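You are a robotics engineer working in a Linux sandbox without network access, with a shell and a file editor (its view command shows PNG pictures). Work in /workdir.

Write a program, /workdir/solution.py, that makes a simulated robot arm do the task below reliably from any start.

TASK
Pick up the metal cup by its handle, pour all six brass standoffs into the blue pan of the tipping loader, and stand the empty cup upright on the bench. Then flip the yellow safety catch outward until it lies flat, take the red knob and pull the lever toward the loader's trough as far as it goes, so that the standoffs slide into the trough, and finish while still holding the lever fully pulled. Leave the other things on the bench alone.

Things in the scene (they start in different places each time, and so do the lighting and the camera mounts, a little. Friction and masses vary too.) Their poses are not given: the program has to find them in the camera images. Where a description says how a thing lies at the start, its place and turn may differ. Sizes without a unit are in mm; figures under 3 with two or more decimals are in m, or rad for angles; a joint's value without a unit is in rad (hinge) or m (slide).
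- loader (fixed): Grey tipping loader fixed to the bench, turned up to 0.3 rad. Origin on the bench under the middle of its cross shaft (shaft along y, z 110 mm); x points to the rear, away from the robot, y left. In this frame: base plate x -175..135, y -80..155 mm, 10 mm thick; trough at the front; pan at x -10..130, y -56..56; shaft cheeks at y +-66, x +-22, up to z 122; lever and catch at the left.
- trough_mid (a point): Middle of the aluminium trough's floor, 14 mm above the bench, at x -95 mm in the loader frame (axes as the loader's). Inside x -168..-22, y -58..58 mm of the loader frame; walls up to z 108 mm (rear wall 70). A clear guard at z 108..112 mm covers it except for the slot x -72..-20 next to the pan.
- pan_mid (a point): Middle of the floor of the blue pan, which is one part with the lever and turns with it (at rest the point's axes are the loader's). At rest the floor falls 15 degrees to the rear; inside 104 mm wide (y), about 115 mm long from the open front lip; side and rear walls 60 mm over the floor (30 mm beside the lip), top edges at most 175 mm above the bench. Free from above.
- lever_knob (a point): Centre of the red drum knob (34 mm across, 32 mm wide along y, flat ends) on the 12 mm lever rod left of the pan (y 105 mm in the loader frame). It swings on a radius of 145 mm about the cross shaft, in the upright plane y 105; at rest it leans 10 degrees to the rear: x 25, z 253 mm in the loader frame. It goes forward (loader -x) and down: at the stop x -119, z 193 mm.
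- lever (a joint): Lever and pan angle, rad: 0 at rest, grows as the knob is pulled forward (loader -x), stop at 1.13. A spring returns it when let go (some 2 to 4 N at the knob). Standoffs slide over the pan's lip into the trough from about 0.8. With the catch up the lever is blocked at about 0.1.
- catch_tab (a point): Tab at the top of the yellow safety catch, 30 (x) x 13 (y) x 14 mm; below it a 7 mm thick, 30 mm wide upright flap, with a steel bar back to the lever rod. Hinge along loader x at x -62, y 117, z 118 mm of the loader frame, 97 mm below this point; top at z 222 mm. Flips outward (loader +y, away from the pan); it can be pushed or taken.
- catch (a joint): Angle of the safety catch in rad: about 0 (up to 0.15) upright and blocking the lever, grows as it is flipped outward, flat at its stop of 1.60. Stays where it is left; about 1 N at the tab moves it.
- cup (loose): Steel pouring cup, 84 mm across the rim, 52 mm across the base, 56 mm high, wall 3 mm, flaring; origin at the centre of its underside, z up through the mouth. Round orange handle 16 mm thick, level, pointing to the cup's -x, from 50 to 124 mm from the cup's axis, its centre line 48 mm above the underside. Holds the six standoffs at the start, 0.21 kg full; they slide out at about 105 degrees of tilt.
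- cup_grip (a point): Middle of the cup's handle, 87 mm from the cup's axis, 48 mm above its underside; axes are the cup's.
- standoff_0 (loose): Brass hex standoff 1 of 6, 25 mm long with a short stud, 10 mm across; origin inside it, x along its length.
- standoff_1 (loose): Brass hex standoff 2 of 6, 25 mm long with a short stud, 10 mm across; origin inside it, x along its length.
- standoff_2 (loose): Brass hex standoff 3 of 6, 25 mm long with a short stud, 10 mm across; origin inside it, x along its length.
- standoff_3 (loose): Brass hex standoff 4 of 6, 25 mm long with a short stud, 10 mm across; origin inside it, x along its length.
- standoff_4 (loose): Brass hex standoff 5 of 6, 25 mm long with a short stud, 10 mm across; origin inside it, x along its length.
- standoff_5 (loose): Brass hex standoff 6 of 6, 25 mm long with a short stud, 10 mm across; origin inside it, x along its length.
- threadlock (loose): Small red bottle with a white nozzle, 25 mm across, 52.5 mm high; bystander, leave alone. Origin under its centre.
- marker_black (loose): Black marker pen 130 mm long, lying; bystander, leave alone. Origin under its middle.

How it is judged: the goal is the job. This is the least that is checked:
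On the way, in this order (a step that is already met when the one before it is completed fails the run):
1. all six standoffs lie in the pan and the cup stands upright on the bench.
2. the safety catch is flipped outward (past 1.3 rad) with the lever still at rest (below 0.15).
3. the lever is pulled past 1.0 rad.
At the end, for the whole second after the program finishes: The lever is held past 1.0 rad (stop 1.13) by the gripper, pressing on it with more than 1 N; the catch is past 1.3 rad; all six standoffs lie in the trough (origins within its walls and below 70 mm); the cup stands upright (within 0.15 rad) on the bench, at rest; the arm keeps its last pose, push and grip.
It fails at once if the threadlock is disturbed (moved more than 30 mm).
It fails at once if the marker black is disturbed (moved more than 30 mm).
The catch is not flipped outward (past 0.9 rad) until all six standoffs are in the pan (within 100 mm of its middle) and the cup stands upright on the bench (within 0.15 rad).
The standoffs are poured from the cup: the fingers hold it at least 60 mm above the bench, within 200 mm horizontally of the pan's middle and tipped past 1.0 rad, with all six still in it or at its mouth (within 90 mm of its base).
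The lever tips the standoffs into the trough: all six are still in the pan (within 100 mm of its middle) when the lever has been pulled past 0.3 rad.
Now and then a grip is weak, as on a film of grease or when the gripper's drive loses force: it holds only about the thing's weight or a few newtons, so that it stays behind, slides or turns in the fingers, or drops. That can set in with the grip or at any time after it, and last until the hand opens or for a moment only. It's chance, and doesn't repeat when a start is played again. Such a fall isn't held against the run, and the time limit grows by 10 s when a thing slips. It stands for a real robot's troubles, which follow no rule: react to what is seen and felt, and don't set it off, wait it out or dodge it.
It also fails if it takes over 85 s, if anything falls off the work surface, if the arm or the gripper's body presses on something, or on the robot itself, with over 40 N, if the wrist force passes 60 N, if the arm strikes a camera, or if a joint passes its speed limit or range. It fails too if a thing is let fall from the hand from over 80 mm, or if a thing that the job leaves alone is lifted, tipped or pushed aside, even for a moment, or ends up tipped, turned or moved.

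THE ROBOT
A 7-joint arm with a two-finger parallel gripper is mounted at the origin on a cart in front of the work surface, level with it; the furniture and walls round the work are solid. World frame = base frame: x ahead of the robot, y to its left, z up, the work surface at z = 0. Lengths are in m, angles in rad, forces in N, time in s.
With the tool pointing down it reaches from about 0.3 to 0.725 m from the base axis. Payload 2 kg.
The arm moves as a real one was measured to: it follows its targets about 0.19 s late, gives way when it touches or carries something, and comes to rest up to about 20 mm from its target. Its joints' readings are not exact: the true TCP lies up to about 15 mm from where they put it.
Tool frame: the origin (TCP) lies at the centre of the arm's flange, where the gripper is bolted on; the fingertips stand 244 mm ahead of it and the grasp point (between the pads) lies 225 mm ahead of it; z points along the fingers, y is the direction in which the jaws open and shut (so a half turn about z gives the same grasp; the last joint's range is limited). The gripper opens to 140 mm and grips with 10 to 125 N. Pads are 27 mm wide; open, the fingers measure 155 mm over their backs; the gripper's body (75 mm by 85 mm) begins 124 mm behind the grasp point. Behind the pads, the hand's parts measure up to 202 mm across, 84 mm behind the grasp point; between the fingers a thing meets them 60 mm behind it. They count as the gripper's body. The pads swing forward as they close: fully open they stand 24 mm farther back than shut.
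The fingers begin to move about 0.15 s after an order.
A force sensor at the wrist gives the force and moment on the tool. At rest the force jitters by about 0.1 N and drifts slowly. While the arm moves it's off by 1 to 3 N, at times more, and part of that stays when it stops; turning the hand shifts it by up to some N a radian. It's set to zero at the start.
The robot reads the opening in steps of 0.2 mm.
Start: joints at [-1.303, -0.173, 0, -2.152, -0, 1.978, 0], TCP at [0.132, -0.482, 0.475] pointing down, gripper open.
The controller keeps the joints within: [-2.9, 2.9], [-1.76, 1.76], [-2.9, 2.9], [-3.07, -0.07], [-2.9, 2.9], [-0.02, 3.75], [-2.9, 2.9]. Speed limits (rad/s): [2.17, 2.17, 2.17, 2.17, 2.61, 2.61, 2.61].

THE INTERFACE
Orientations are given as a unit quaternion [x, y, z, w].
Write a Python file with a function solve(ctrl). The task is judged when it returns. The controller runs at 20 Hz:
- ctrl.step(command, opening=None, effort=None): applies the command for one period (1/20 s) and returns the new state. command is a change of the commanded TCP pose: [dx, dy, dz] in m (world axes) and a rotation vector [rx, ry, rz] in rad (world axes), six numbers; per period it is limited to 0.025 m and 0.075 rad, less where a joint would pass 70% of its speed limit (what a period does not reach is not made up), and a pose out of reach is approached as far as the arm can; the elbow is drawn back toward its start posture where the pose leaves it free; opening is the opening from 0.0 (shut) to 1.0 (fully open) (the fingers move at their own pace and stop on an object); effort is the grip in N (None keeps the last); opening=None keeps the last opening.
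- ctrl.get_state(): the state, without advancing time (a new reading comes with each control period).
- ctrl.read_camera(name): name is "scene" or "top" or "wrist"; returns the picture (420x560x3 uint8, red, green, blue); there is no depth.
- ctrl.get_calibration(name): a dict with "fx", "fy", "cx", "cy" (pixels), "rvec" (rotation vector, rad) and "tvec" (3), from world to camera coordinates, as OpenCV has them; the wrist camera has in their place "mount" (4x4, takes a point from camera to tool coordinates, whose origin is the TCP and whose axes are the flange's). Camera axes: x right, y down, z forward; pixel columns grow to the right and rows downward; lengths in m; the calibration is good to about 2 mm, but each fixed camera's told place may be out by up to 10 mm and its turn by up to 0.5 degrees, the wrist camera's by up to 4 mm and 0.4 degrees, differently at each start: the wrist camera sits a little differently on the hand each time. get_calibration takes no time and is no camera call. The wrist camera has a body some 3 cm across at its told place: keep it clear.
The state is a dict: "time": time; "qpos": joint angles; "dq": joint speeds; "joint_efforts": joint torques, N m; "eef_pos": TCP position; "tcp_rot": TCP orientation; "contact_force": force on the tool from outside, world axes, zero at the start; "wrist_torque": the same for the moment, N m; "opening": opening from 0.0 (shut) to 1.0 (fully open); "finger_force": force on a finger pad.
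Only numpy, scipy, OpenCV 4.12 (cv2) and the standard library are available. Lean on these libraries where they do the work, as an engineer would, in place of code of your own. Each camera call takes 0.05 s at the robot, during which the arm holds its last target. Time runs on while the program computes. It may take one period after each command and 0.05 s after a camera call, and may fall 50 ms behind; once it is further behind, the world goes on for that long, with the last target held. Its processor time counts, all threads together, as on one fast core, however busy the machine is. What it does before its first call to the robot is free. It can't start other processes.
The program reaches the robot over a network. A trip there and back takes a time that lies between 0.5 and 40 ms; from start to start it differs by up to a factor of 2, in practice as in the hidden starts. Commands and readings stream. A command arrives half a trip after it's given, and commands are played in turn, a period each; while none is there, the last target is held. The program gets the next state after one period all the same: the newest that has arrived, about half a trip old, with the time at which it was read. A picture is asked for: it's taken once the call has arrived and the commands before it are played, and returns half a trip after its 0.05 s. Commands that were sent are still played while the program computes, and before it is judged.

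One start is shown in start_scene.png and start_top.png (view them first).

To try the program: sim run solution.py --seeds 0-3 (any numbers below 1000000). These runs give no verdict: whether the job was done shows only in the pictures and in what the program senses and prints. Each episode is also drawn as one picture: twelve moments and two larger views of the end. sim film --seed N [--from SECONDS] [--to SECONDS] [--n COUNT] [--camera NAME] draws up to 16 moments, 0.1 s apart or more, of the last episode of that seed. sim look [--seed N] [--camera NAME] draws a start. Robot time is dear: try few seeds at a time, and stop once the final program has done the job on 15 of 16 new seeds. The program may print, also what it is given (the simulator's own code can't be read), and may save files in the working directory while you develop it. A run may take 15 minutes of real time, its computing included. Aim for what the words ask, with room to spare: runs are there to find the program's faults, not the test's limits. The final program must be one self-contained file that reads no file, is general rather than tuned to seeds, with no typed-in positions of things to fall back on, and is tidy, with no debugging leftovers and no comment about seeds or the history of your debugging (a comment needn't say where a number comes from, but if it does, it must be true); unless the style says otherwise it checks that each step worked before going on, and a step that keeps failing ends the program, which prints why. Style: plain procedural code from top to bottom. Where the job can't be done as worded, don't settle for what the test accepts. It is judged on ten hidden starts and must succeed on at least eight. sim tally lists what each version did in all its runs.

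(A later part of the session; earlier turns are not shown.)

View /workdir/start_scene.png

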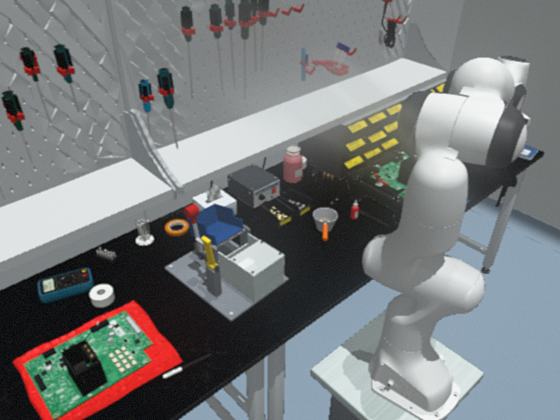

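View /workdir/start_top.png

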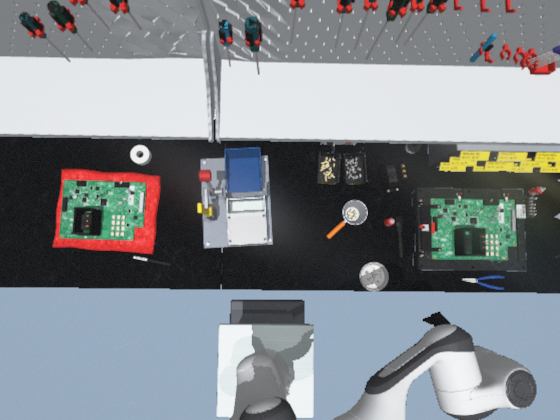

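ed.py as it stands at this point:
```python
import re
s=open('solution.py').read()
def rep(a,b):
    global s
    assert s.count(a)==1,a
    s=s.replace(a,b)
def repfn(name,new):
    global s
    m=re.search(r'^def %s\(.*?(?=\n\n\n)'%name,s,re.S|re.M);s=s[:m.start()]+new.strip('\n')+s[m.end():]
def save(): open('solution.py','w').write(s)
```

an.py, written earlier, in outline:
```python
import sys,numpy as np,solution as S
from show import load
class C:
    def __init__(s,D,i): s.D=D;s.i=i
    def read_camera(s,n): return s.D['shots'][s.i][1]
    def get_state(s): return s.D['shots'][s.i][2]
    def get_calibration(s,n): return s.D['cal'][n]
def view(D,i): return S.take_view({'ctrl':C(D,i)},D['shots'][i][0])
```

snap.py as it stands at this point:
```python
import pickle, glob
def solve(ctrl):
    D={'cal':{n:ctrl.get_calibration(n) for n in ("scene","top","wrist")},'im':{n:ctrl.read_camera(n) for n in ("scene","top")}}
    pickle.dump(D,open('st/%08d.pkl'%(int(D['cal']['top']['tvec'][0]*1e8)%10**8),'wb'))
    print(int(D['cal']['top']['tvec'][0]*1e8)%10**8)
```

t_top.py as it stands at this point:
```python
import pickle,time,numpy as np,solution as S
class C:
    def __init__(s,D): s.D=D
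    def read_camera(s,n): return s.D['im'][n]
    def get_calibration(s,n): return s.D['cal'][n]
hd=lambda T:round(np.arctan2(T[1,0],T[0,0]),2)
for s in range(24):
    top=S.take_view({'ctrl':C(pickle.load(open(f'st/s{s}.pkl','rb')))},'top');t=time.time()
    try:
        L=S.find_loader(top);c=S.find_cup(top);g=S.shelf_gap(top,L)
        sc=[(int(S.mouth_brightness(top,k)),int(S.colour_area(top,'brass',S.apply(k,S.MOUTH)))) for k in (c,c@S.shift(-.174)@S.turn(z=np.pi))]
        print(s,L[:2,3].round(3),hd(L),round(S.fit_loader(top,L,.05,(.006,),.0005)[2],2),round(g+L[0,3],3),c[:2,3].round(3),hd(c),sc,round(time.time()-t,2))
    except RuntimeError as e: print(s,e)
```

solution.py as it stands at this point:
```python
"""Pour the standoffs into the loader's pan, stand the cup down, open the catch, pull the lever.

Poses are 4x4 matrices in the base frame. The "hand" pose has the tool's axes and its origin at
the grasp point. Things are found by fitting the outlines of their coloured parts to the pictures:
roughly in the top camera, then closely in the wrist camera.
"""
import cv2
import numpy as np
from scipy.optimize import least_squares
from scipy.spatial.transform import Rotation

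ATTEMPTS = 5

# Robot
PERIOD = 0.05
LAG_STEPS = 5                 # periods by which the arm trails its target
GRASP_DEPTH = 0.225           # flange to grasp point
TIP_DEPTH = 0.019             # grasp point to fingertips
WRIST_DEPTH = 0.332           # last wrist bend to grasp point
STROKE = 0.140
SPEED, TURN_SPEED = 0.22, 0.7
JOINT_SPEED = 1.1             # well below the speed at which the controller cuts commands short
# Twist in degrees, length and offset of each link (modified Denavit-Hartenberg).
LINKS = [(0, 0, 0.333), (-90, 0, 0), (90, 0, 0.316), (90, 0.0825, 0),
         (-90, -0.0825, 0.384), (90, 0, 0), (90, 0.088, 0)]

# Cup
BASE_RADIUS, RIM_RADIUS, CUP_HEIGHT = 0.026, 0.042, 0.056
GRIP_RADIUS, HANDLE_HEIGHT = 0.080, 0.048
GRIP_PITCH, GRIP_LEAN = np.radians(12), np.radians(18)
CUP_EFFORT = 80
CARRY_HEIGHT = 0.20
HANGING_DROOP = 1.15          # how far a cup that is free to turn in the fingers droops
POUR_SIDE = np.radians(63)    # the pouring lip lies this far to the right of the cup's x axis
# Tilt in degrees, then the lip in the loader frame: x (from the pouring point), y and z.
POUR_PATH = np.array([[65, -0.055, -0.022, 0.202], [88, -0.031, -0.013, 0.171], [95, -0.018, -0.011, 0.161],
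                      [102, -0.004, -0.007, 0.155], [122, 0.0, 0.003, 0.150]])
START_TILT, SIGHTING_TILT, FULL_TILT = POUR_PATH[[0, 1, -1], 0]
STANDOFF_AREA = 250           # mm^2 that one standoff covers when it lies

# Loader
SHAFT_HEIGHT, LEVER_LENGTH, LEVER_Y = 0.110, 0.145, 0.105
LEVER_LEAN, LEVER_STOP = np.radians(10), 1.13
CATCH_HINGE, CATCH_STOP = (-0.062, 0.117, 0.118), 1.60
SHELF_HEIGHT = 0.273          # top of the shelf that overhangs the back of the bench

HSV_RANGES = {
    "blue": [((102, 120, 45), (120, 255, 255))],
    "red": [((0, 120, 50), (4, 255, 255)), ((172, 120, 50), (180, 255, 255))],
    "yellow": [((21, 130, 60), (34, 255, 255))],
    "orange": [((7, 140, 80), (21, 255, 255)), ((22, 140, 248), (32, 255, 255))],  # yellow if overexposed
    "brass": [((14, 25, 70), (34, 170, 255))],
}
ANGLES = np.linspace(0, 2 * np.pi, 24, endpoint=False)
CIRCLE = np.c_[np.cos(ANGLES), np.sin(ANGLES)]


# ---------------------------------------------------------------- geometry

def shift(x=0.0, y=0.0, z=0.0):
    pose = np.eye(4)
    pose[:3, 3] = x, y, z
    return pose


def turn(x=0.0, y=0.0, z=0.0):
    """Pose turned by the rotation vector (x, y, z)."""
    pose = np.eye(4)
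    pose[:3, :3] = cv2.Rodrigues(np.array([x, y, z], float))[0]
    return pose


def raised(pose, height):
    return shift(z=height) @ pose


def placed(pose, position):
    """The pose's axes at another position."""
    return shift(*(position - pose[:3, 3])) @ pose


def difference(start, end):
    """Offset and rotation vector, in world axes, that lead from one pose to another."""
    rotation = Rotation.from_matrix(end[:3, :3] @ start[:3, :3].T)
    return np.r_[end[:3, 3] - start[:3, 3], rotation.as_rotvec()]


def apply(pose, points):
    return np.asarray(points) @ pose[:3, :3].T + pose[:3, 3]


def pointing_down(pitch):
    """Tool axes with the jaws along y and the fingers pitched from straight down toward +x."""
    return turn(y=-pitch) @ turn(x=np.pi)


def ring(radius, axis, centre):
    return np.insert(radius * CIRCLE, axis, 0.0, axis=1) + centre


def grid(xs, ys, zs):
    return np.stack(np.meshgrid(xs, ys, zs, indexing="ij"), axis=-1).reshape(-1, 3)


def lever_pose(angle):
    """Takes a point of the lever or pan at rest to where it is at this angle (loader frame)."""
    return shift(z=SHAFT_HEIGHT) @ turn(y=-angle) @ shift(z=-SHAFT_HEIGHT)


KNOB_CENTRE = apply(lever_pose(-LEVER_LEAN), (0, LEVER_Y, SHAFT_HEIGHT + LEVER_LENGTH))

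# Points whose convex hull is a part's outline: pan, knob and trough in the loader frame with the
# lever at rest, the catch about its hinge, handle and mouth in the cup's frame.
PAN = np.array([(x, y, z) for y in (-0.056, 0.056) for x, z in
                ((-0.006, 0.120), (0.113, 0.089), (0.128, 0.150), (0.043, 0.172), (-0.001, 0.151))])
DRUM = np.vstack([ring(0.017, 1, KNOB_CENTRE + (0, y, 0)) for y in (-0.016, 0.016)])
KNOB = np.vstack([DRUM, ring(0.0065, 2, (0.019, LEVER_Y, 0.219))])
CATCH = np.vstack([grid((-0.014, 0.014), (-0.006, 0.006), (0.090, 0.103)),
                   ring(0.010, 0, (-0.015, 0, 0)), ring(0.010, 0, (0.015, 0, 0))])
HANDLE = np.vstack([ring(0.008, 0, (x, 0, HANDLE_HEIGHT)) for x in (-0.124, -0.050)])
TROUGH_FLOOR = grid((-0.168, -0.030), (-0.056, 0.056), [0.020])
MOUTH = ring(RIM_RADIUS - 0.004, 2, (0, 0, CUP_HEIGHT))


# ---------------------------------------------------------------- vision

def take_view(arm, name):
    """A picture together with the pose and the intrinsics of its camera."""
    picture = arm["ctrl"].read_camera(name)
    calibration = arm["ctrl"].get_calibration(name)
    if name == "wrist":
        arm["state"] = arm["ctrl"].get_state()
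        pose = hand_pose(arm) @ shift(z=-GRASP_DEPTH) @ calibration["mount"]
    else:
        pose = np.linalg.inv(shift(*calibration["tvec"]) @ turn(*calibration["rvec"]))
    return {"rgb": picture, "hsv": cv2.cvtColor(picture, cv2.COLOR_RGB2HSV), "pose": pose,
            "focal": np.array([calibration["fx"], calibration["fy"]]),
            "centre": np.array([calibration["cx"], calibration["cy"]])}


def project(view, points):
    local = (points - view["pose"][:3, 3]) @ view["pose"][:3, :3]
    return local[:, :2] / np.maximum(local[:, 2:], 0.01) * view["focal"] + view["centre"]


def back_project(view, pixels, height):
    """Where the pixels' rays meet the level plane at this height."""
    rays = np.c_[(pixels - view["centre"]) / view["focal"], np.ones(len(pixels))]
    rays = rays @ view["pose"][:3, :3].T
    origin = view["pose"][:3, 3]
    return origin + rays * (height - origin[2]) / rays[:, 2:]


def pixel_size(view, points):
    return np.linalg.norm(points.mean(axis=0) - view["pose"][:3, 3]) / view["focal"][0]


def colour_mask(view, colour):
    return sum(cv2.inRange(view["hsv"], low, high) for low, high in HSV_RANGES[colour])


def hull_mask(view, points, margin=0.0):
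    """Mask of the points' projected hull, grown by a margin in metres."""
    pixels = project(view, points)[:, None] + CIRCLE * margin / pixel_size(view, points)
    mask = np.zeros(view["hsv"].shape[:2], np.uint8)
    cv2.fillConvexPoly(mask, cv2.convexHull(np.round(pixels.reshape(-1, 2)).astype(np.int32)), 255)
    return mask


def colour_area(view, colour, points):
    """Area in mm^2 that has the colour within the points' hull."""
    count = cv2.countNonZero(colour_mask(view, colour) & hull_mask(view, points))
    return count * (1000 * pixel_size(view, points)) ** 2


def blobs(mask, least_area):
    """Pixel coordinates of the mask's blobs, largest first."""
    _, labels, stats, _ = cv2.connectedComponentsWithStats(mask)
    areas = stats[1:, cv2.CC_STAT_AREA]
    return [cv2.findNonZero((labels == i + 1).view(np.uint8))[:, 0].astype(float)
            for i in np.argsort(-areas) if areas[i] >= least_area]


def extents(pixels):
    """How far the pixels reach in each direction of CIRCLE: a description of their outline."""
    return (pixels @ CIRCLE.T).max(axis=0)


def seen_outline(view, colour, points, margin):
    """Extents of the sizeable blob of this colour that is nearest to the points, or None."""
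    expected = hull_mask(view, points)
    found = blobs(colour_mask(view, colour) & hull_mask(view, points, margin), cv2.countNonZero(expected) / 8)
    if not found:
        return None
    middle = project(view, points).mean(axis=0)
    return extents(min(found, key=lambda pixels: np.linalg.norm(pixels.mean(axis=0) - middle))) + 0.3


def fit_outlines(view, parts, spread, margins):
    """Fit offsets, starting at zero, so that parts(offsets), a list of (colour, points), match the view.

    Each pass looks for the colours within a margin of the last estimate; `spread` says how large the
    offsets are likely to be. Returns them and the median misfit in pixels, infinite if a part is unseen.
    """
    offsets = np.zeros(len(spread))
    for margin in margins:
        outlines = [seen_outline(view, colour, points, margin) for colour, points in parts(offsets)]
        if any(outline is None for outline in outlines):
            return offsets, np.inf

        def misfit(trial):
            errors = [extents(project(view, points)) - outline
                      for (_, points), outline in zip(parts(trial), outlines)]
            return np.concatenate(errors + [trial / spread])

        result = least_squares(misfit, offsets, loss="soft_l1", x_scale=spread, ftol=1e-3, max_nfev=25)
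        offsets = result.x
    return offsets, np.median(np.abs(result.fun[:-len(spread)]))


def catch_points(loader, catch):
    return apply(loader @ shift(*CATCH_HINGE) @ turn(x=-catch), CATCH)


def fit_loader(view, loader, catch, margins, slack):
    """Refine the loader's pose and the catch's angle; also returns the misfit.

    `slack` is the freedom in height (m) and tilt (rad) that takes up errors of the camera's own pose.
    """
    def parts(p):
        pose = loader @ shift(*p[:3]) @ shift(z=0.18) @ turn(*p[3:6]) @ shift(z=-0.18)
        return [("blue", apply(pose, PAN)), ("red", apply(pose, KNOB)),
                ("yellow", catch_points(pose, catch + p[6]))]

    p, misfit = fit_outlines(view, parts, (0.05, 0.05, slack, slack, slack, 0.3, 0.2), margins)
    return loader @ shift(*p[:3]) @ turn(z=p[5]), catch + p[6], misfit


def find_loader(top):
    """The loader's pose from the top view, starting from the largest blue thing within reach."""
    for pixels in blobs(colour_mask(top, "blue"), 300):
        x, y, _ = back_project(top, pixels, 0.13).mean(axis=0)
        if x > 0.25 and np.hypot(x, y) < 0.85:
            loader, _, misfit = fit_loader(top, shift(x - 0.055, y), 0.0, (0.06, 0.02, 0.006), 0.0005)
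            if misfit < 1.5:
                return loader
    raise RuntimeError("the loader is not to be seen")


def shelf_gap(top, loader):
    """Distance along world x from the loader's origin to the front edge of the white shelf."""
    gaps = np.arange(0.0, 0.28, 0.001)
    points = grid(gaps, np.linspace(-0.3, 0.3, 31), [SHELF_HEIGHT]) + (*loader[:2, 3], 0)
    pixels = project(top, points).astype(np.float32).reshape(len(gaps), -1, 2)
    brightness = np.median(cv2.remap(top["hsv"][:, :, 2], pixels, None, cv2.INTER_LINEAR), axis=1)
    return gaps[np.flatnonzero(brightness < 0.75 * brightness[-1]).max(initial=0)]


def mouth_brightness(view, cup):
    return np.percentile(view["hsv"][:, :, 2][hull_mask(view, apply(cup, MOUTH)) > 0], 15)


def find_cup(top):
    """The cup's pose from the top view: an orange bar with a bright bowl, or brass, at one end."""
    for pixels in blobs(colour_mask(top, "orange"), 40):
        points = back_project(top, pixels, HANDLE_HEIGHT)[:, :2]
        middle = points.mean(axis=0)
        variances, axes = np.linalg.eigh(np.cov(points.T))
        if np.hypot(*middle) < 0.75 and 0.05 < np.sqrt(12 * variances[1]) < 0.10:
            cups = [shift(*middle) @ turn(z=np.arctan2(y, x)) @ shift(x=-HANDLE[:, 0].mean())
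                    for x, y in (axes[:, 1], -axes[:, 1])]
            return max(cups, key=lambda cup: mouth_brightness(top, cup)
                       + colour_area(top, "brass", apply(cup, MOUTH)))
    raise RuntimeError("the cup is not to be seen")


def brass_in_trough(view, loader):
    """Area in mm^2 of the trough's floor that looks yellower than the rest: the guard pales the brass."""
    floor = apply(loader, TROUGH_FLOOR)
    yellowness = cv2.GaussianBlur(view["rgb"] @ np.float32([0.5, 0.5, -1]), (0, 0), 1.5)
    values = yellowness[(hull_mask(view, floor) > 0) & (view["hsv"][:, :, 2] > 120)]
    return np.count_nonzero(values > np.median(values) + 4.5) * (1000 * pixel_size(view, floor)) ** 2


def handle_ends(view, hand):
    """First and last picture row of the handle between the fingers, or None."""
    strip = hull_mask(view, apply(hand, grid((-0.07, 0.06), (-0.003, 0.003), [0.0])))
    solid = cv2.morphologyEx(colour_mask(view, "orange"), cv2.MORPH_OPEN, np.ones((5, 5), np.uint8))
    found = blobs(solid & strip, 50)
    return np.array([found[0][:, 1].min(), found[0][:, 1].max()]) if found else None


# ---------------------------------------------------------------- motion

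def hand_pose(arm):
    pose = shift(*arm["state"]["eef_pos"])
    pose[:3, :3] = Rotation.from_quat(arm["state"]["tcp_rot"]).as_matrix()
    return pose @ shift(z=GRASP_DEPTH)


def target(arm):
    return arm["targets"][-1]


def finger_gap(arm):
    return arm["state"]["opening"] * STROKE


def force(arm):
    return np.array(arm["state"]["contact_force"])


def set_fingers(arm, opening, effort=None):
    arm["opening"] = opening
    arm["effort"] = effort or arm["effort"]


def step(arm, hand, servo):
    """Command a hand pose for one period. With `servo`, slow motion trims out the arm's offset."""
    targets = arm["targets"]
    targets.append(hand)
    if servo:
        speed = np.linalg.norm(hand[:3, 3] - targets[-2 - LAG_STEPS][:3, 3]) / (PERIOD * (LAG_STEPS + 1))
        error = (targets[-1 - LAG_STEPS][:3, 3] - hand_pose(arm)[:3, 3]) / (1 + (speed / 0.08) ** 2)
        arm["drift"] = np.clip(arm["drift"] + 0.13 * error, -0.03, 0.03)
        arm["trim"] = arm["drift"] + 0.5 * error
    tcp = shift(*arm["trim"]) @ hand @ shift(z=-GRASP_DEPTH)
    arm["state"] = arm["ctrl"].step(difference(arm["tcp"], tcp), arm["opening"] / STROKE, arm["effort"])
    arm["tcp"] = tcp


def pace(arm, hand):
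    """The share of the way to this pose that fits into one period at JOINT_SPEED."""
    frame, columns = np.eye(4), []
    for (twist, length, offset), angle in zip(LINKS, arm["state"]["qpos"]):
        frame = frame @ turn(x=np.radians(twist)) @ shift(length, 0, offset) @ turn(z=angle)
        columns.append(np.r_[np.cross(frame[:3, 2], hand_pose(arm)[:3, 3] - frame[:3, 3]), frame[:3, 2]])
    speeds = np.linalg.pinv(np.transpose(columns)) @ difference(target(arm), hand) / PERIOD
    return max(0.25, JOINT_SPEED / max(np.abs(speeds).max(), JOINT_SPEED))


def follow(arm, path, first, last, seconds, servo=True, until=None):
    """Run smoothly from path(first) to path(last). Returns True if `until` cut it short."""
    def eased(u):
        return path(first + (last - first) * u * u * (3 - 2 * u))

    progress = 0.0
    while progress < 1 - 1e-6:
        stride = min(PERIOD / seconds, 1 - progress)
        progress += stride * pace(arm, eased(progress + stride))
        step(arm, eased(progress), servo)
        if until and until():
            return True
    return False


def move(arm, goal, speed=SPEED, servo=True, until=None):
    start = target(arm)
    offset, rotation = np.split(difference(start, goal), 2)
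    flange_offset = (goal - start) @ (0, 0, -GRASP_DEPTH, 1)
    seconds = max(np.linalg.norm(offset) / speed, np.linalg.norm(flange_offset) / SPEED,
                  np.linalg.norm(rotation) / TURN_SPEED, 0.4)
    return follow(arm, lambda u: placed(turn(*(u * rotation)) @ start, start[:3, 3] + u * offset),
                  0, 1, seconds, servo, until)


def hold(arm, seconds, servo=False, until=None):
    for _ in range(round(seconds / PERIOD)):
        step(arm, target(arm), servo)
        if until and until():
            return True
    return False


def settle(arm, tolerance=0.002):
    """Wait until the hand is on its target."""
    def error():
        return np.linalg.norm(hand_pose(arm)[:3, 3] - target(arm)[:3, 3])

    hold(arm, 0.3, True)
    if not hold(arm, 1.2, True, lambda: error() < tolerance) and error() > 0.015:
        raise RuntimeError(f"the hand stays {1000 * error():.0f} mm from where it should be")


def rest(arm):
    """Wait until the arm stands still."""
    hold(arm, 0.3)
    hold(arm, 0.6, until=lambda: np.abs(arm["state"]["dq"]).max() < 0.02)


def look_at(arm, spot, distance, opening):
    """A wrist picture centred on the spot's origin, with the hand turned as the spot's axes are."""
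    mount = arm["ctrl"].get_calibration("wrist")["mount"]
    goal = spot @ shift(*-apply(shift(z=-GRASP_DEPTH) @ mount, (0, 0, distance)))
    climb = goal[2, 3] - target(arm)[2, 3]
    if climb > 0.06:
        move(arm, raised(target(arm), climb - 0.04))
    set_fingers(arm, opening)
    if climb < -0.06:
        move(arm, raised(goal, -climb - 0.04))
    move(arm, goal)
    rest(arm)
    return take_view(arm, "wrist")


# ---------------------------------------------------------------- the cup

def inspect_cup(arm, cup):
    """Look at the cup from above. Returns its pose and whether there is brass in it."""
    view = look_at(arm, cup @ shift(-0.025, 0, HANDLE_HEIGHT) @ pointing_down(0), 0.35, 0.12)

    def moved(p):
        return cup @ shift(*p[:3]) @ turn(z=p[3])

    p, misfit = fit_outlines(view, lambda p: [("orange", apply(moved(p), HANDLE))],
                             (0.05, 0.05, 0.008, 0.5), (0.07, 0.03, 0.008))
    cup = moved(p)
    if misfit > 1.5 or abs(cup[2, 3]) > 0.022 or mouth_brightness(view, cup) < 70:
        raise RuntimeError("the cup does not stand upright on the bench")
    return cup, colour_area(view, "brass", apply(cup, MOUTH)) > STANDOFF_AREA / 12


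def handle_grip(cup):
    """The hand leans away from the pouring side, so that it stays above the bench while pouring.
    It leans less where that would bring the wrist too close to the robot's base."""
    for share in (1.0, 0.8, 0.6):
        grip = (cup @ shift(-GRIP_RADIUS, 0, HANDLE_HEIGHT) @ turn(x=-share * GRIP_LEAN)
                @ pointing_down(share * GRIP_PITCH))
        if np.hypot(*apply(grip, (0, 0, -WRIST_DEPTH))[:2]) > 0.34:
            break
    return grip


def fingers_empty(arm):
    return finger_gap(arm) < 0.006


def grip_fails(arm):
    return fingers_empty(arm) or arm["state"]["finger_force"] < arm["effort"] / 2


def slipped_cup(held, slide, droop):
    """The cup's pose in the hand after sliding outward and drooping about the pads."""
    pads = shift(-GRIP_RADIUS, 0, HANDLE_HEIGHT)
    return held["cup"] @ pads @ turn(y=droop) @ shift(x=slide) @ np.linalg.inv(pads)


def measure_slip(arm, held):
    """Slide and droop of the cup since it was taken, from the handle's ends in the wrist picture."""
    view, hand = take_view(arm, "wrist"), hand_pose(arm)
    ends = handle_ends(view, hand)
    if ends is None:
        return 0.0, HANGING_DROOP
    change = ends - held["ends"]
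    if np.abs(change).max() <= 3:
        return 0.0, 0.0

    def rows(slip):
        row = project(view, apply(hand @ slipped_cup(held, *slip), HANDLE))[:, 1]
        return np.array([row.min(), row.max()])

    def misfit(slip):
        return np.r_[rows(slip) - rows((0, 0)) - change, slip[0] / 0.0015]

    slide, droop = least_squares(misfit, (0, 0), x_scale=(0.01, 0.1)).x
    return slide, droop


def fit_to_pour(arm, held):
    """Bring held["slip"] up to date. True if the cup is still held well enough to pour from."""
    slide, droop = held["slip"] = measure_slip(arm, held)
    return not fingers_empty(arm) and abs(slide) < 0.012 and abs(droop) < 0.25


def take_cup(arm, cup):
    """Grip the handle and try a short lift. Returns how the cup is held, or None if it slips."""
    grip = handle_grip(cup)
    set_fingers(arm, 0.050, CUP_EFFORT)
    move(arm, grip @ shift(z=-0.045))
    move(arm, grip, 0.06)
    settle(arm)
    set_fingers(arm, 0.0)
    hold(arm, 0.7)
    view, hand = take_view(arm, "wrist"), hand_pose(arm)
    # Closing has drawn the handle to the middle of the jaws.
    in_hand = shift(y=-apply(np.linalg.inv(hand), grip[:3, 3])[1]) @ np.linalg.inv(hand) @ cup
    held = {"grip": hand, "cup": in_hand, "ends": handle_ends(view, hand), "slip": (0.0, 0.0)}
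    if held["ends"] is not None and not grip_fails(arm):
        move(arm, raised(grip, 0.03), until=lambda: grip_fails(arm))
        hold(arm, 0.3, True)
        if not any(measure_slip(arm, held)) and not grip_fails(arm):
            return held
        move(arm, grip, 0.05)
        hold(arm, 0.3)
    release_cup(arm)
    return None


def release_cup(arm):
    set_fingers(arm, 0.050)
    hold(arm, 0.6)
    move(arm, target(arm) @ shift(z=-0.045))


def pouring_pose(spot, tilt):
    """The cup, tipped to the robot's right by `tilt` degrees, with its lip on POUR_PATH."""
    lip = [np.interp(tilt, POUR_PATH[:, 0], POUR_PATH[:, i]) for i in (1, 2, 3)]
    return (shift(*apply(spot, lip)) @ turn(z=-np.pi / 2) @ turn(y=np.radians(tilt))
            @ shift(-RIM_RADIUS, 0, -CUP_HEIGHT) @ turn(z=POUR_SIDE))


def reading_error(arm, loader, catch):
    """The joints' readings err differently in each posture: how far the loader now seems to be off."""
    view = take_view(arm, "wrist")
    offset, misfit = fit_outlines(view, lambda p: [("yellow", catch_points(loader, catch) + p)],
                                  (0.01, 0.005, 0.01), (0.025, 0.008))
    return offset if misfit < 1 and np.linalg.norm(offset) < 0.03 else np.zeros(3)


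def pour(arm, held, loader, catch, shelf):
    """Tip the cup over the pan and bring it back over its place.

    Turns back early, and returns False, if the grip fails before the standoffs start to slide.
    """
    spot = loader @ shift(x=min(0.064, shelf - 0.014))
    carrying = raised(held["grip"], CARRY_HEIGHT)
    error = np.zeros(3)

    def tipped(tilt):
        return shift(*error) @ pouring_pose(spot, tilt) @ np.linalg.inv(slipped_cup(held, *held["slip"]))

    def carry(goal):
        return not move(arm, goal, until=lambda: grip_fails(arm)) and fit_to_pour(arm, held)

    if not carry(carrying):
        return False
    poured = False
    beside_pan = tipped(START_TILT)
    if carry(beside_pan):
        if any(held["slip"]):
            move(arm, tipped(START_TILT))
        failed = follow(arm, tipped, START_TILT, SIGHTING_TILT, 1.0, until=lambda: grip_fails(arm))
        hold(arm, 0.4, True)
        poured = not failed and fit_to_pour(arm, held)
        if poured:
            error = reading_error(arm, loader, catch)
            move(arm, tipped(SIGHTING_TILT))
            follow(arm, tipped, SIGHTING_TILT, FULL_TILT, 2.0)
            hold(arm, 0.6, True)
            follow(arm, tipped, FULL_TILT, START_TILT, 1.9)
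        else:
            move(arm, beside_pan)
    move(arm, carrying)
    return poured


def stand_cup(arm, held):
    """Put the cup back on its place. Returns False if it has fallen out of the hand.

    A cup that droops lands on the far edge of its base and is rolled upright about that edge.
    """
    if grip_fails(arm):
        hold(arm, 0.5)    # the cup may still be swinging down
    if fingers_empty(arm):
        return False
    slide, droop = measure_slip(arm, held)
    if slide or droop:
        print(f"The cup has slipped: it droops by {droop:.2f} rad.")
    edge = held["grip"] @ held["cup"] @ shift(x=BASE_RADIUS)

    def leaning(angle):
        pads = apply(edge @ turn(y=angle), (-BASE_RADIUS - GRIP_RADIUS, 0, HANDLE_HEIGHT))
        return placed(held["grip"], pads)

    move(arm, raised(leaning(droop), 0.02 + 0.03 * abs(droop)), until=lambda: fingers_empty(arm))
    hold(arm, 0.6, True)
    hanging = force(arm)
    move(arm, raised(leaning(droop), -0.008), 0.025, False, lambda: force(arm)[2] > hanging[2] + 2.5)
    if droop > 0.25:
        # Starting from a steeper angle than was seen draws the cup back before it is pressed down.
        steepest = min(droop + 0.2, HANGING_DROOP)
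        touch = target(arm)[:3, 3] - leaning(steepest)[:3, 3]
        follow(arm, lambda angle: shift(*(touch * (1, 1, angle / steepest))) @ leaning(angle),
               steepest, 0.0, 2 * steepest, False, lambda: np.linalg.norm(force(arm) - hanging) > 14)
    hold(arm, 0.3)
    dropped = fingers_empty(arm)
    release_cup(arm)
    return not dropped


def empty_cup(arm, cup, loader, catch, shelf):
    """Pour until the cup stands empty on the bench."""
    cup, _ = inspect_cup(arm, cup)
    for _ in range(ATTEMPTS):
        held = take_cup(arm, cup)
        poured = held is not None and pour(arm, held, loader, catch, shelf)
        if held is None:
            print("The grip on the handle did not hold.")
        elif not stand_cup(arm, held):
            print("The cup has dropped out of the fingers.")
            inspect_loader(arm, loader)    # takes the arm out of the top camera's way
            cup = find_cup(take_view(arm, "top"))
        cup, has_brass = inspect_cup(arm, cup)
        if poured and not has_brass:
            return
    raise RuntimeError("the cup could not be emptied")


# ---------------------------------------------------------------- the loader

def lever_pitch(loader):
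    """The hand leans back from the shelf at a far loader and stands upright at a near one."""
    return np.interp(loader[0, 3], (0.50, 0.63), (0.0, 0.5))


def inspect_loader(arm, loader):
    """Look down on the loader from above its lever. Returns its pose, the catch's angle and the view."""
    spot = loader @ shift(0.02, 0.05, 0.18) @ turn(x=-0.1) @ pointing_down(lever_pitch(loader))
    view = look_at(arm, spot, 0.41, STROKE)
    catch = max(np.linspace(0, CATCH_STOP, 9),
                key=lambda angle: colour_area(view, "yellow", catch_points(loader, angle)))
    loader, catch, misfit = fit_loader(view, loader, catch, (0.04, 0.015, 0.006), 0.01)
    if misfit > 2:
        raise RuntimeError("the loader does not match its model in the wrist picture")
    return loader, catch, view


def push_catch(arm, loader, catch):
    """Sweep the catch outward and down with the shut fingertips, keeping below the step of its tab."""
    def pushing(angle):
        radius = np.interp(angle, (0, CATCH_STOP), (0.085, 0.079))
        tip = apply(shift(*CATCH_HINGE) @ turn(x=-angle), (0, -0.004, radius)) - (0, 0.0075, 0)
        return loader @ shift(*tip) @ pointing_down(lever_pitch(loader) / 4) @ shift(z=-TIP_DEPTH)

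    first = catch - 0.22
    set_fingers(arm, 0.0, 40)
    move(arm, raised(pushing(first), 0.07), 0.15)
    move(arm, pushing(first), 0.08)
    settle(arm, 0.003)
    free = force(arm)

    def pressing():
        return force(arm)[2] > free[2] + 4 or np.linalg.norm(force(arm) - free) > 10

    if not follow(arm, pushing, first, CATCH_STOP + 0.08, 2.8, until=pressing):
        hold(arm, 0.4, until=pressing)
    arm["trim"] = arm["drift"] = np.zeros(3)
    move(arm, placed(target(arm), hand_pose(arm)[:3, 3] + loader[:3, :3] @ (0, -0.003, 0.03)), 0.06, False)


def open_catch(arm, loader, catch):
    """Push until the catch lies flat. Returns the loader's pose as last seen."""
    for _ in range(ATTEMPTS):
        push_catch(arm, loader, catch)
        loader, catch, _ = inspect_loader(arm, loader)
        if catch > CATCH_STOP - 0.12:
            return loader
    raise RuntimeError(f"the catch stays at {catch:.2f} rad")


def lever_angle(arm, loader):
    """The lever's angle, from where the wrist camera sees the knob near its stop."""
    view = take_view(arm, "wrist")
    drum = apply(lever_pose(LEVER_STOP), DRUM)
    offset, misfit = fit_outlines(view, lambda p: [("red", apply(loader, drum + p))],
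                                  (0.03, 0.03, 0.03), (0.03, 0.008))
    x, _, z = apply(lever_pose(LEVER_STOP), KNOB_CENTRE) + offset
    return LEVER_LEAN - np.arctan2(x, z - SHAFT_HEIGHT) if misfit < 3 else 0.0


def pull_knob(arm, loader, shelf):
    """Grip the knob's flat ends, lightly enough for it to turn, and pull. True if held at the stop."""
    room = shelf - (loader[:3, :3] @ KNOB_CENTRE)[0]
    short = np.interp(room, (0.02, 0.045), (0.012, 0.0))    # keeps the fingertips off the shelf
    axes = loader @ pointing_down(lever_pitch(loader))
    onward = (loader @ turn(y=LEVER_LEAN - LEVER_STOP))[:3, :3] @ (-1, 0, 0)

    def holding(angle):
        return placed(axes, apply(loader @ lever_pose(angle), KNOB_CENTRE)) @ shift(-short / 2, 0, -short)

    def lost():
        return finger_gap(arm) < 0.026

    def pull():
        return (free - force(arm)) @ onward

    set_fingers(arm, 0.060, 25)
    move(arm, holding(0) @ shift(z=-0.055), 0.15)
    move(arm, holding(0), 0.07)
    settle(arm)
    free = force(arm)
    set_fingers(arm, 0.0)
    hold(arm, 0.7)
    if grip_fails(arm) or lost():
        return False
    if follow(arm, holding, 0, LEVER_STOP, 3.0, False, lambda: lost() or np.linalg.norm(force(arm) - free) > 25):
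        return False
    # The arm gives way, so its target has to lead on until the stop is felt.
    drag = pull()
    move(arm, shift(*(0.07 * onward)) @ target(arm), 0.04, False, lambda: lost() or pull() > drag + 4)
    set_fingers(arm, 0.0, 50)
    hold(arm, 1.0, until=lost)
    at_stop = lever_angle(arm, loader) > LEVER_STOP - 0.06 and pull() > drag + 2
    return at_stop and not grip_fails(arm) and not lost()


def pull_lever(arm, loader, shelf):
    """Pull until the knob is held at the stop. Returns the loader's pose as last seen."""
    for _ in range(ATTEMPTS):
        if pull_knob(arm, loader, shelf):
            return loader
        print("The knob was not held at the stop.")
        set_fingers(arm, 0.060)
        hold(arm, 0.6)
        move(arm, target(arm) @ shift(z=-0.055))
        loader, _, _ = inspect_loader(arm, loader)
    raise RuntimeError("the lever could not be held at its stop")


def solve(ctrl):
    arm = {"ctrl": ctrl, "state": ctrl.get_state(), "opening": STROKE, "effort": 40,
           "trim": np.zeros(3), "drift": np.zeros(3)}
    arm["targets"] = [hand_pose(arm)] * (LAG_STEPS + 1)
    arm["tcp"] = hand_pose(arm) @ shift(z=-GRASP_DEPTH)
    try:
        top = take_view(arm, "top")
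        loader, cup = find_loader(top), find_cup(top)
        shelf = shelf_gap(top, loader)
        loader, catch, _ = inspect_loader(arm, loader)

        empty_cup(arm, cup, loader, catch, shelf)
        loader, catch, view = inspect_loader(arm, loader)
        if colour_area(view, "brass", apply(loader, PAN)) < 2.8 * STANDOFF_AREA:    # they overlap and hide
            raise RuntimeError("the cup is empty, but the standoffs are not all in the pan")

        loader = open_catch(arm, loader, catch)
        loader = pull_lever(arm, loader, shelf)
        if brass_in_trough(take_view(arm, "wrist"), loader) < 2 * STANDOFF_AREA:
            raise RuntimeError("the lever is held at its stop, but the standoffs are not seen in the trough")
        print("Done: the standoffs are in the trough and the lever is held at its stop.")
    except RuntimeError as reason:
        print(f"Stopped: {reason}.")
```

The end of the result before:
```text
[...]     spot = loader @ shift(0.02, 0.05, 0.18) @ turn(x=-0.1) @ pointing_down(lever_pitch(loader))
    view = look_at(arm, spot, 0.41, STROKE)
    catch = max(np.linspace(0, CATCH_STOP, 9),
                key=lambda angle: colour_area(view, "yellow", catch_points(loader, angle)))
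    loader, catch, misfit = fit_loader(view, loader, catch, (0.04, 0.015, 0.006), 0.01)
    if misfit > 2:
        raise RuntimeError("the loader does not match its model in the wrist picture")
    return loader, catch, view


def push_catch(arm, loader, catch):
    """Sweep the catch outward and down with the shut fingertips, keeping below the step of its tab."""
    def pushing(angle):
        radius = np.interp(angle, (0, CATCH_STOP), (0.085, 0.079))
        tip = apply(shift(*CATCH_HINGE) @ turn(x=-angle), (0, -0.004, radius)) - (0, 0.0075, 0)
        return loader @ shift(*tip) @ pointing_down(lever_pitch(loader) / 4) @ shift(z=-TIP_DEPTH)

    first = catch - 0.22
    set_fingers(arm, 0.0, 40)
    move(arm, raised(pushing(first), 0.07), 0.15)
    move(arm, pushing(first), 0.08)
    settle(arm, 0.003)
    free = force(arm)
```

```bash
cd /workdir; cp solution_dev.py solution.py; python3 - <<'E'
from ed import *
rep('''    if misfit > 1.5 or abs(cup[2, 3]) > 0.022 or mouth_brightness(view, cup) < 70:''','''    bench_brightness = np.percentile(view["hsv"][:, :, 2], 40)
    if misfit > 1.5 or abs(cup[2, 3]) > 0.022 or mouth_brightness(view, cup) < 1.6 * bench_brightness:''')
rep('''        if colour_area(view, "brass", apply(loader, PAN)) < 2.8 * STANDOFF_AREA:    # they overlap and hide
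''','''        # The six overlap, and the walls hide parts of them.
        if colour_area(view, "brass", apply(loader, PAN)) < 2.8 * STANDOFF_AREA:
''')
save()
E
cp solution.py solution_dev.py; grep -v '# DEV' solution_dev.py > solution.py; awk 'length>110{print FILENAME": "FNR": "length}' solution.py; sed -n '640,720p' solution.py
cat > an5.py <<'E'
from an import *
import cv2
o=[]
for k in range(5,20):
    D=load(k)
    for i,(n,im,s) in enumerate(D['shots']):
        if n=='wrist' and .8<s['opening']<.9:
            h=view(D,i)['hsv'];b=S.blobs(S.colour_mask(view(D,i),'orange'),300)[0];c=(int(b[:,0].mean()),int(b[:,1].max()+66));m=np.zeros(h.shape[:2],np.uint8);cv2.circle(m,c,46,1,-1)
            o.append((k,round(float(np.percentile(h[:,:,2][m>0],15)/np.percentile(h[:,:,2],40)),1)))
print(o)
E
python3 an5.py
```

```text
solution.py: 697: 113
    settle(arm, 0.003)
    free = force(arm)

    def pressing():
        return force(arm)[2] > free[2] + 4 or np.linalg.norm(force(arm) - free) > 10

    if not follow(arm, pushing, first, CATCH_STOP + 0.08, 2.8, until=pressing):
        hold(arm, 0.4, until=pressing)
    arm["trim"] = arm["drift"] = np.zeros(3)
    move(arm, placed(target(arm), hand_pose(arm)[:3, 3] + loader[:3, :3] @ (0, -0.003, 0.03)), 0.06, False)


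def open_catch(arm, loader, catch):
    """Push until the catch lies flat. Returns the loader's pose as last seen."""
    for _ in range(ATTEMPTS):
        push_catch(arm, loader, catch)
        loader, catch, _ = inspect_loader(arm, loader)
        if catch > CATCH_STOP - 0.12:
            return loader
    raise RuntimeError(f"the catch stays at {catch:.2f} rad")


def lever_angle(arm, loader):
    """The lever's angle, from where the wrist camera sees the knob near its stop."""
    view = take_view(arm, "wrist")
    drum = apply(lever_pose(LEVER_STOP), DRUM)
    offset, misfit = fit_outlines(view, lambda p: [("red", apply(loader, drum + p))],
                                  (0.03, 0.03, 0.03), (0.03, 0.008))
    x, _, z = apply(lever_pose(LEVER_STOP), KNOB_CENTRE) + offset
    return LEVER_LEAN - np.arctan2(x, z - SHAFT_HEIGHT) if misfit < 3 else 0.0


def pull_knob(arm, loader, shelf):
    """Grip the knob's flat ends, lightly enough for it to turn, and pull. True if held at the stop."""
    room = shelf - (loader[:3, :3] @ KNOB_CENTRE)[0]
    short = np.interp(room, (0.02, 0.045), (0.012, 0.0))    # keeps the fingertips off the shelf
    axes = loader @ pointing_down(lever_pitch(loader))
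    onward = (loader @ turn(y=LEVER_LEAN - LEVER_STOP))[:3, :3] @ (-1, 0, 0)

    def holding(angle):
        return placed(axes, apply(loader @ lever_pose(angle), KNOB_CENTRE)) @ shift(-short / 2, 0, -short)

    def lost():
        return finger_gap(arm) < 0.026

    def pull():
        return (free - force(arm)) @ onward

    set_fingers(arm, 0.060, 25)
    move(arm, holding(0) @ shift(z=-0.055), 0.15)
    move(arm, holding(0), 0.07)
    settle(arm)
    free = force(arm)
    set_fingers(arm, 0.0)
    hold(arm, 0.7)
    if grip_fails(arm) or lost():
        return False
    if follow(arm, holding, 0, LEVER_STOP, 3.0, False, lambda: lost() or np.linalg.norm(force(arm) - free) > 25):
        return False
    # The arm gives way, so its target has to lead on until the stop is felt.
    drag = pull()
    move(arm, shift(*(0.07 * onward)) @ target(arm), 0.04, False, lambda: lost() or pull() > drag + 4)
    set_fingers(arm, 0.0, 50)
    hold(arm, 1.0, until=lost)
    at_stop = lever_angle(arm, loader) > LEVER_STOP - 0.06 and pull() > drag + 2
    return at_stop and not grip_fails(arm) and not lost()


def pull_lever(arm, loader, shelf):
    """Pull until the knob is held at the stop. Returns the loader's pose as last seen."""
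    for _ in range(ATTEMPTS):
        if pull_knob(arm, loader, shelf):
            return loader
        print("The knob was not held at the stop.")
        set_fingers(arm, 0.060)
        hold(arm, 0.6)
        move(arm, target(arm) @ shift(z=-0.055))
        loader, _, _ = inspect_loader(arm, loader)
    raise RuntimeError("the lever could not be held at its stop")


[(5, 5.1), (5, 4.7), (6, 5.5), (6, 5.3), (6, 5.4), (6, 5.3), (6, 5.2), (7, 5.0), (7, 5.0), (7, 4.7), (7, 4.8), (8, 3.7), (8, 3.7), (8, 3.7), (8, 3.8), (8, 3.7), (9, 3.7), (9, 3.6), (10, 3.8), (10, 3.8), (11, 5.5), (11, 5.4), (12, 4.2), (12, 4.0), (13, 4.6), (13, 4.8), (14, 4.3), (14, 4.2), (15, 3.7), (15, 4.7), (16, 3.7), (16, 0.7), (17, 3.7), (17, 4.5), (17, 4.0), (18, 4.6), (18, 4.7), (18, 5.5), (19, 3.7), (19, 3.9), (19, 3.9)]
```

```bash
cd /workdir; cp solution_dev.py solution.py; python3 - <<'E'
from ed import *
rep('''    if follow(arm, holding, 0, LEVER_STOP, 3.0, False, lambda: lost() or np.linalg.norm(force(arm) - free) > 25):''','''    if follow(arm, holding, 0, LEVER_STOP, 3.0, False,
              lambda: lost() or np.linalg.norm(force(arm) - free) > 25):''')
save()
E
cp solution.py solution_dev.py; grep -v '# DEV' solution_dev.py > solution.py
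cat > fin.py <<'E'
# end views of the drawn episodes: wrist, brass-enhanced wrist, top
import sys,glob,cv2,numpy as np,os
rows=[]
for k in sys.argv[1:]:
    f=max(glob.glob(f'pics/film_*_{k}.png'),key=os.path.getmtime);im=cv2.imread(f);w=im[675:,:600];t=im[675:,600:]
    y=cv2.GaussianBlur(w.astype(np.float32)@np.float32([-1,.5,.5]),(0,0),.6);y=cv2.cvtColor(np.clip(y*9+50,0,255).astype(np.uint8),cv2.COLOR_GRAY2BGR)
    r=np.hstack([w[60:400,:560],cv2.resize(y[80:307,40:290],(375,340)),cv2.resize(t[130:330,130:450],(544,340))]);cv2.putText(r,k,(5,25),0,.9,(0,255,0),2);rows.append(r)
cv2.imwrite('m0.png',np.vstack(rows))
E
sim run solution.py --seeds 100-103; python3 fin.py 100 101 102 103
```

View /workdir/m0.png

```text
seed 100: ran (1.37 s)
  peaks (forces smoothed over 0.04 s; joint_speed as a share of its limit): {'wrist_N': 0.06, 'joint_speed': 0.0}
  printed:
    Stopped: the loader is not to be seen.
seed 101: ran (47.82 s)
  peaks (forces smoothed over 0.04 s; joint_speed as a share of its limit): {'wrist_N': 11.83, 'joint_speed': 0.52}
  printed:
    Done: the standoffs are in the trough and the lever is held at its stop.
seed 102: ran (53.99 s)
  peaks (forces smoothed over 0.04 s; joint_speed as a share of its limit): {'wrist_N': 11.65, 'joint_speed': 0.5}
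  printed:
    Done: the standoffs are in the trough and the lever is held at its stop.
seed 103: ran (52.13 s)
  peaks (forces smoothed over 0.04 s; joint_speed as a share of its limit): {'wrist_N': 12.69, 'joint_speed': 0.54}
  printed:
    The grip on the handle did not hold.
    Done: the standoffs are in the trough and the lever is held at its stop.
seed 101 drawn, picture: /workdir/pics/film_52_101.png
seed 102 drawn, picture: /workdir/pics/film_52_102.png
seed 103 drawn, picture: /workdir/pics/film_52_103.png
4 run
Traceback (most recent call last):
  File "/workdir/fin.py", line 5, in <module>
    f=max(glob.glob(f'pics/film_*_{k}.png'),key=os.path.getmtime);im=cv2.imread(f);w=im[675:,:600];t=im[675:,600:]
ValueError: max() iterable argument is empty
```

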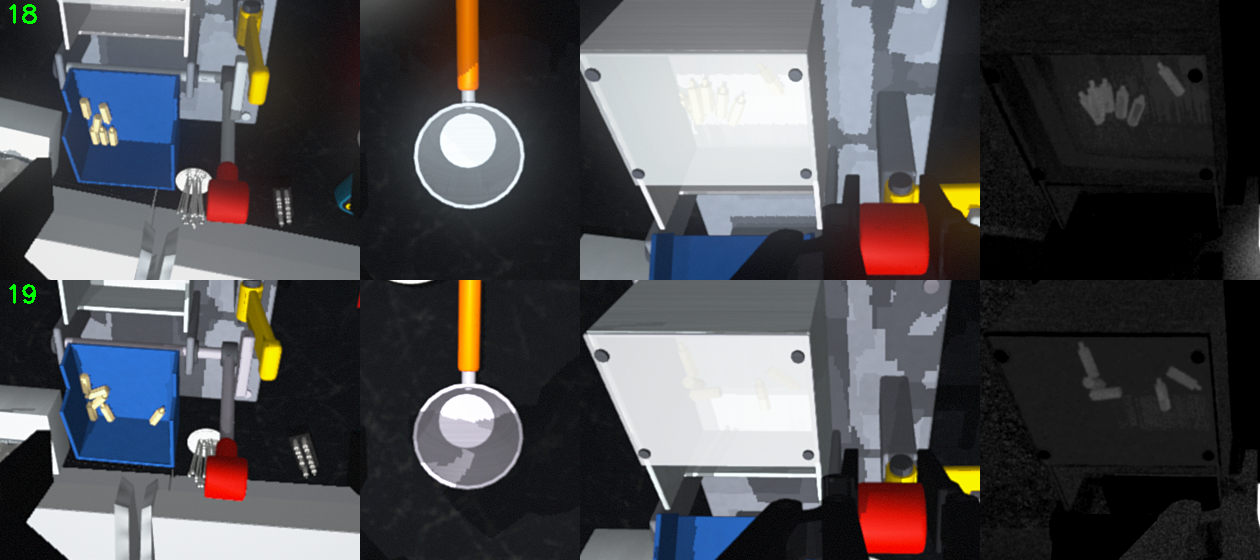

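```bash
cd /workdir; sim run snap.py --seeds 100,24-70 | grep -v -e peaks -e printed -e drawn | paste - - | awk '{print $2,$6}' | tr -d : > seedmap.txt; while read s k; do [ -n "$k" ] && mv st/$(printf %08d $k).pkl st/s$s.pkl; done < seedmap.txt 2>/dev/null; sed -i 's/for s in range(24):/for s in list(range(71))+[100]:/' t_top.py; python3 t_top.py | tail -48
python3 - <<'E'
import pickle,cv2,numpy as np,solution as S
D=pickle.load(open('st/s100.pkl','rb'));im=D['im']['top'];v={'hsv':cv2.cvtColor(im,cv2.COLOR_RGB2HSV)}
m=np.dstack([S.colour_mask(v,c) for c in('blue','yellow','red')])
cv2.imwrite('m0.png',cv2.resize(np.hstack([im[110:300,120:330,::-1],m[110:300,120:330]]),None,fx=4,fy=4,interpolation=0))
E
```

View /workdir/m0.png

```text
24 [0.589 0.109] -0.17 0.58 0.704 [ 0.448 -0.252] -0.05 [(111, 179), (29, 0)] 0.04
25 [0.591 0.112] -0.09 0.6 0.702 [ 0.555 -0.298] 0.1 [(105, 844), (37, 0)] 0.03
26 [0.523 0.012] 0.12 0.36 0.701 [ 0.456 -0.357] -0.61 [(106, 407), (39, 0)] 0.03
27 [0.539 0.051] 0.04 0.32 0.719 [ 0.538 -0.241] 0.44 [(103, 482), (26, 0)] 0.03
28 [0.601 0.113] -0.21 0.27 0.71 [ 0.471 -0.338] -1.02 [(115, 469), (25, 0)] 0.03
29 [ 0.543 -0.001] -0.2 0.38 0.708 [ 0.513 -0.256] 0.15 [(125, 499), (26, 0)] 0.03
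30 [0.536 0.01 ] 0.06 0.44 0.702 [ 0.506 -0.284] -0.49 [(101, 590), (30, 0)] 0.03
31 [0.563 0.081] -0.16 0.3 0.725 [ 0.475 -0.218] 0.38 [(101, 344), (26, 0)] 0.03
32 [0.556 0.137] -0.11 0.3 0.716 [ 0.505 -0.097] 0.24 [(116, 33), (30, 0)] 0.03
33 [0.542 0.169] -0.26 0.28 0.714 [ 0.457 -0.339] -0.78 [(102, 315), (28, 0)] 0.03
34 [0.528 0.088] -0.29 0.43 0.708 [ 0.458 -0.224] -0.6 [(106, 403), (49, 0)] 0.03
35 [0.509 0.091] -0.16 0.67 0.713 [ 0.513 -0.351] -0.36 [(111, 622), (45, 0)] 0.03
36 [0.536 0.139] -0.06 0.39 0.708 [ 0.508 -0.3  ] -0.07 [(119, 462), (43, 0)] 0.03
37 [0.566 0.152] 0.24 0.27 0.72 [ 0.474 -0.237] -0.17 [(117, 378), (27, 0)] 0.03
38 [0.523 0.187] 0.15 0.45 0.72 [ 0.501 -0.25 ] -0.31 [(117, 333), (43, 0)] 0.03
39 [0.621 0.078] -0.12 0.31 0.715 [ 0.499 -0.173] -0.58 [(132, 181), (28, 0)] 0.03
40 [0.54  0.049] -0.15 0.37 0.698 [ 0.463 -0.282] -0.3 [(114, 495), (41, 0)] 0.03
41 [0.608 0.168] -0.14 0.74 0.705 [ 0.407 -0.297] -0.01 [(127, 489), (193, 0)] 0.03
42 the loader is not to be seen
43 [ 0.542 -0.068] 0.22 0.51 0.713 [ 0.522 -0.34 ] -0.73 [(106, 428), (27, 0)] 0.03
44 [0.531 0.115] 0.29 0.3 0.72 [ 0.591 -0.104] -0.33 [(111, 753), (25, 0)] 0.03
45 [0.586 0.03 ] 0.17 0.57 0.722 [ 0.449 -0.315] -0.25 [(99, 771), (28, 0)] 0.03
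46 [ 0.607 -0.044] 0.08 0.47 0.713 [ 0.49  -0.296] 0.12 [(104, 461), (34, 0)] 0.03
47 [0.592 0.061] -0.23 0.32 0.722 [ 0.466 -0.267] -0.08 [(130, 391), (27, 0)] 0.03
48 [0.601 0.162] 0.29 0.33 0.718 [ 0.495 -0.374] -0.56 [(103, 709), (25, 0)] 0.03
49 [0.572 0.122] 0.06 0.47 0.715 [ 0.499 -0.369] 0.49 [(104, 599), (40, 0)] 0.03
50 [0.599 0.038] 0.23 0.7 0.702 [ 0.442 -0.336] -0.11 [(128, 786), (32, 0)] 0.03
51 [0.597 0.046] -0.16 0.29 0.709 [ 0.496 -0.405] -0.13 [(115, 509), (22, 0)] 0.03
52 [0.638 0.045] -0.25 0.67 0.714 [ 0.53  -0.208] 0.01 [(126, 593), (26, 0)] 0.03
53 [0.633 0.143] 0.25 0.42 0.709 [ 0.548 -0.215] 0.07 [(118, 487), (27, 0)] 0.03
54 the loader is not to be seen
55 [0.603 0.097] -0.17 0.32 0.704 [ 0.474 -0.3  ] 0.14 [(101, 525), (41, 0)] 0.03
56 [0.623 0.112] -0.12 0.3 0.718 [ 0.446 -0.25 ] 0.17 [(120, 637), (26, 0)] 0.03
57 [0.552 0.135] -0.1 0.29 0.716 [ 0.453 -0.304] -0.23 [(122, 432), (28, 0)] 0.03
58 [0.626 0.079] -0.2 0.92 0.713 [ 0.488 -0.207] -0.32 [(103, 474), (47, 0)] 0.03
59 [0.615 0.11 ] -0.2 1.02 0.709 [ 0.482 -0.286] -0.57 [(124, 268), (30, 0)] 0.03
60 [0.532 0.096] 0.26 0.68 0.721 [ 0.577 -0.139] 0.4 [(108, 616), (31, 0)] 0.03
61 [0.6   0.039] 0.27 0.52 0.715 [ 0.529 -0.324] -0.55 [(131, 218), (26, 0)] 0.03
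62 [ 0.518 -0.046] 0.27 0.56 0.7 [ 0.512 -0.209] 0.37 [(132, 199), (29, 0)] 0.03
63 [0.608 0.029] -0.03 0.92 0.703 [ 0.534 -0.234] 0.4 [(94, 538), (38, 0)] 0.03
64 [0.593 0.081] 0.04 0.31 0.721 [ 0.567 -0.175] -0.44 [(133, 124), (29, 0)] 0.03
65 [0.596 0.031] -0.17 0.27 0.717 [ 0.525 -0.208] -0.88 [(108, 639), (27, 0)] 0.03
66 [0.513 0.062] 0.08 0.32 0.704 [ 0.49  -0.305] -0.35 [(117, 448), (27, 0)] 0.03
67 [0.637 0.089] -0.12 0.43 0.722 [ 0.569 -0.228] -0.3 [(112, 716), (25, 0)] 0.03
68 [0.579 0.093] 0.08 0.45 0.729 [ 0.589 -0.108] -0.11 [(122, 609), (40, 0)] 0.03
69 [0.624 0.123] -0.04 0.91 0.71 [ 0.434 -0.346] 0.05 [(102, 434), (119, 0)] 0.03
70 [0.619 0.141] 0.27 0.77 0.714 [ 0.536 -0.353] -0.73 [(123, 684), (34, 0)] 0.04
100 the loader is not to be seen
```

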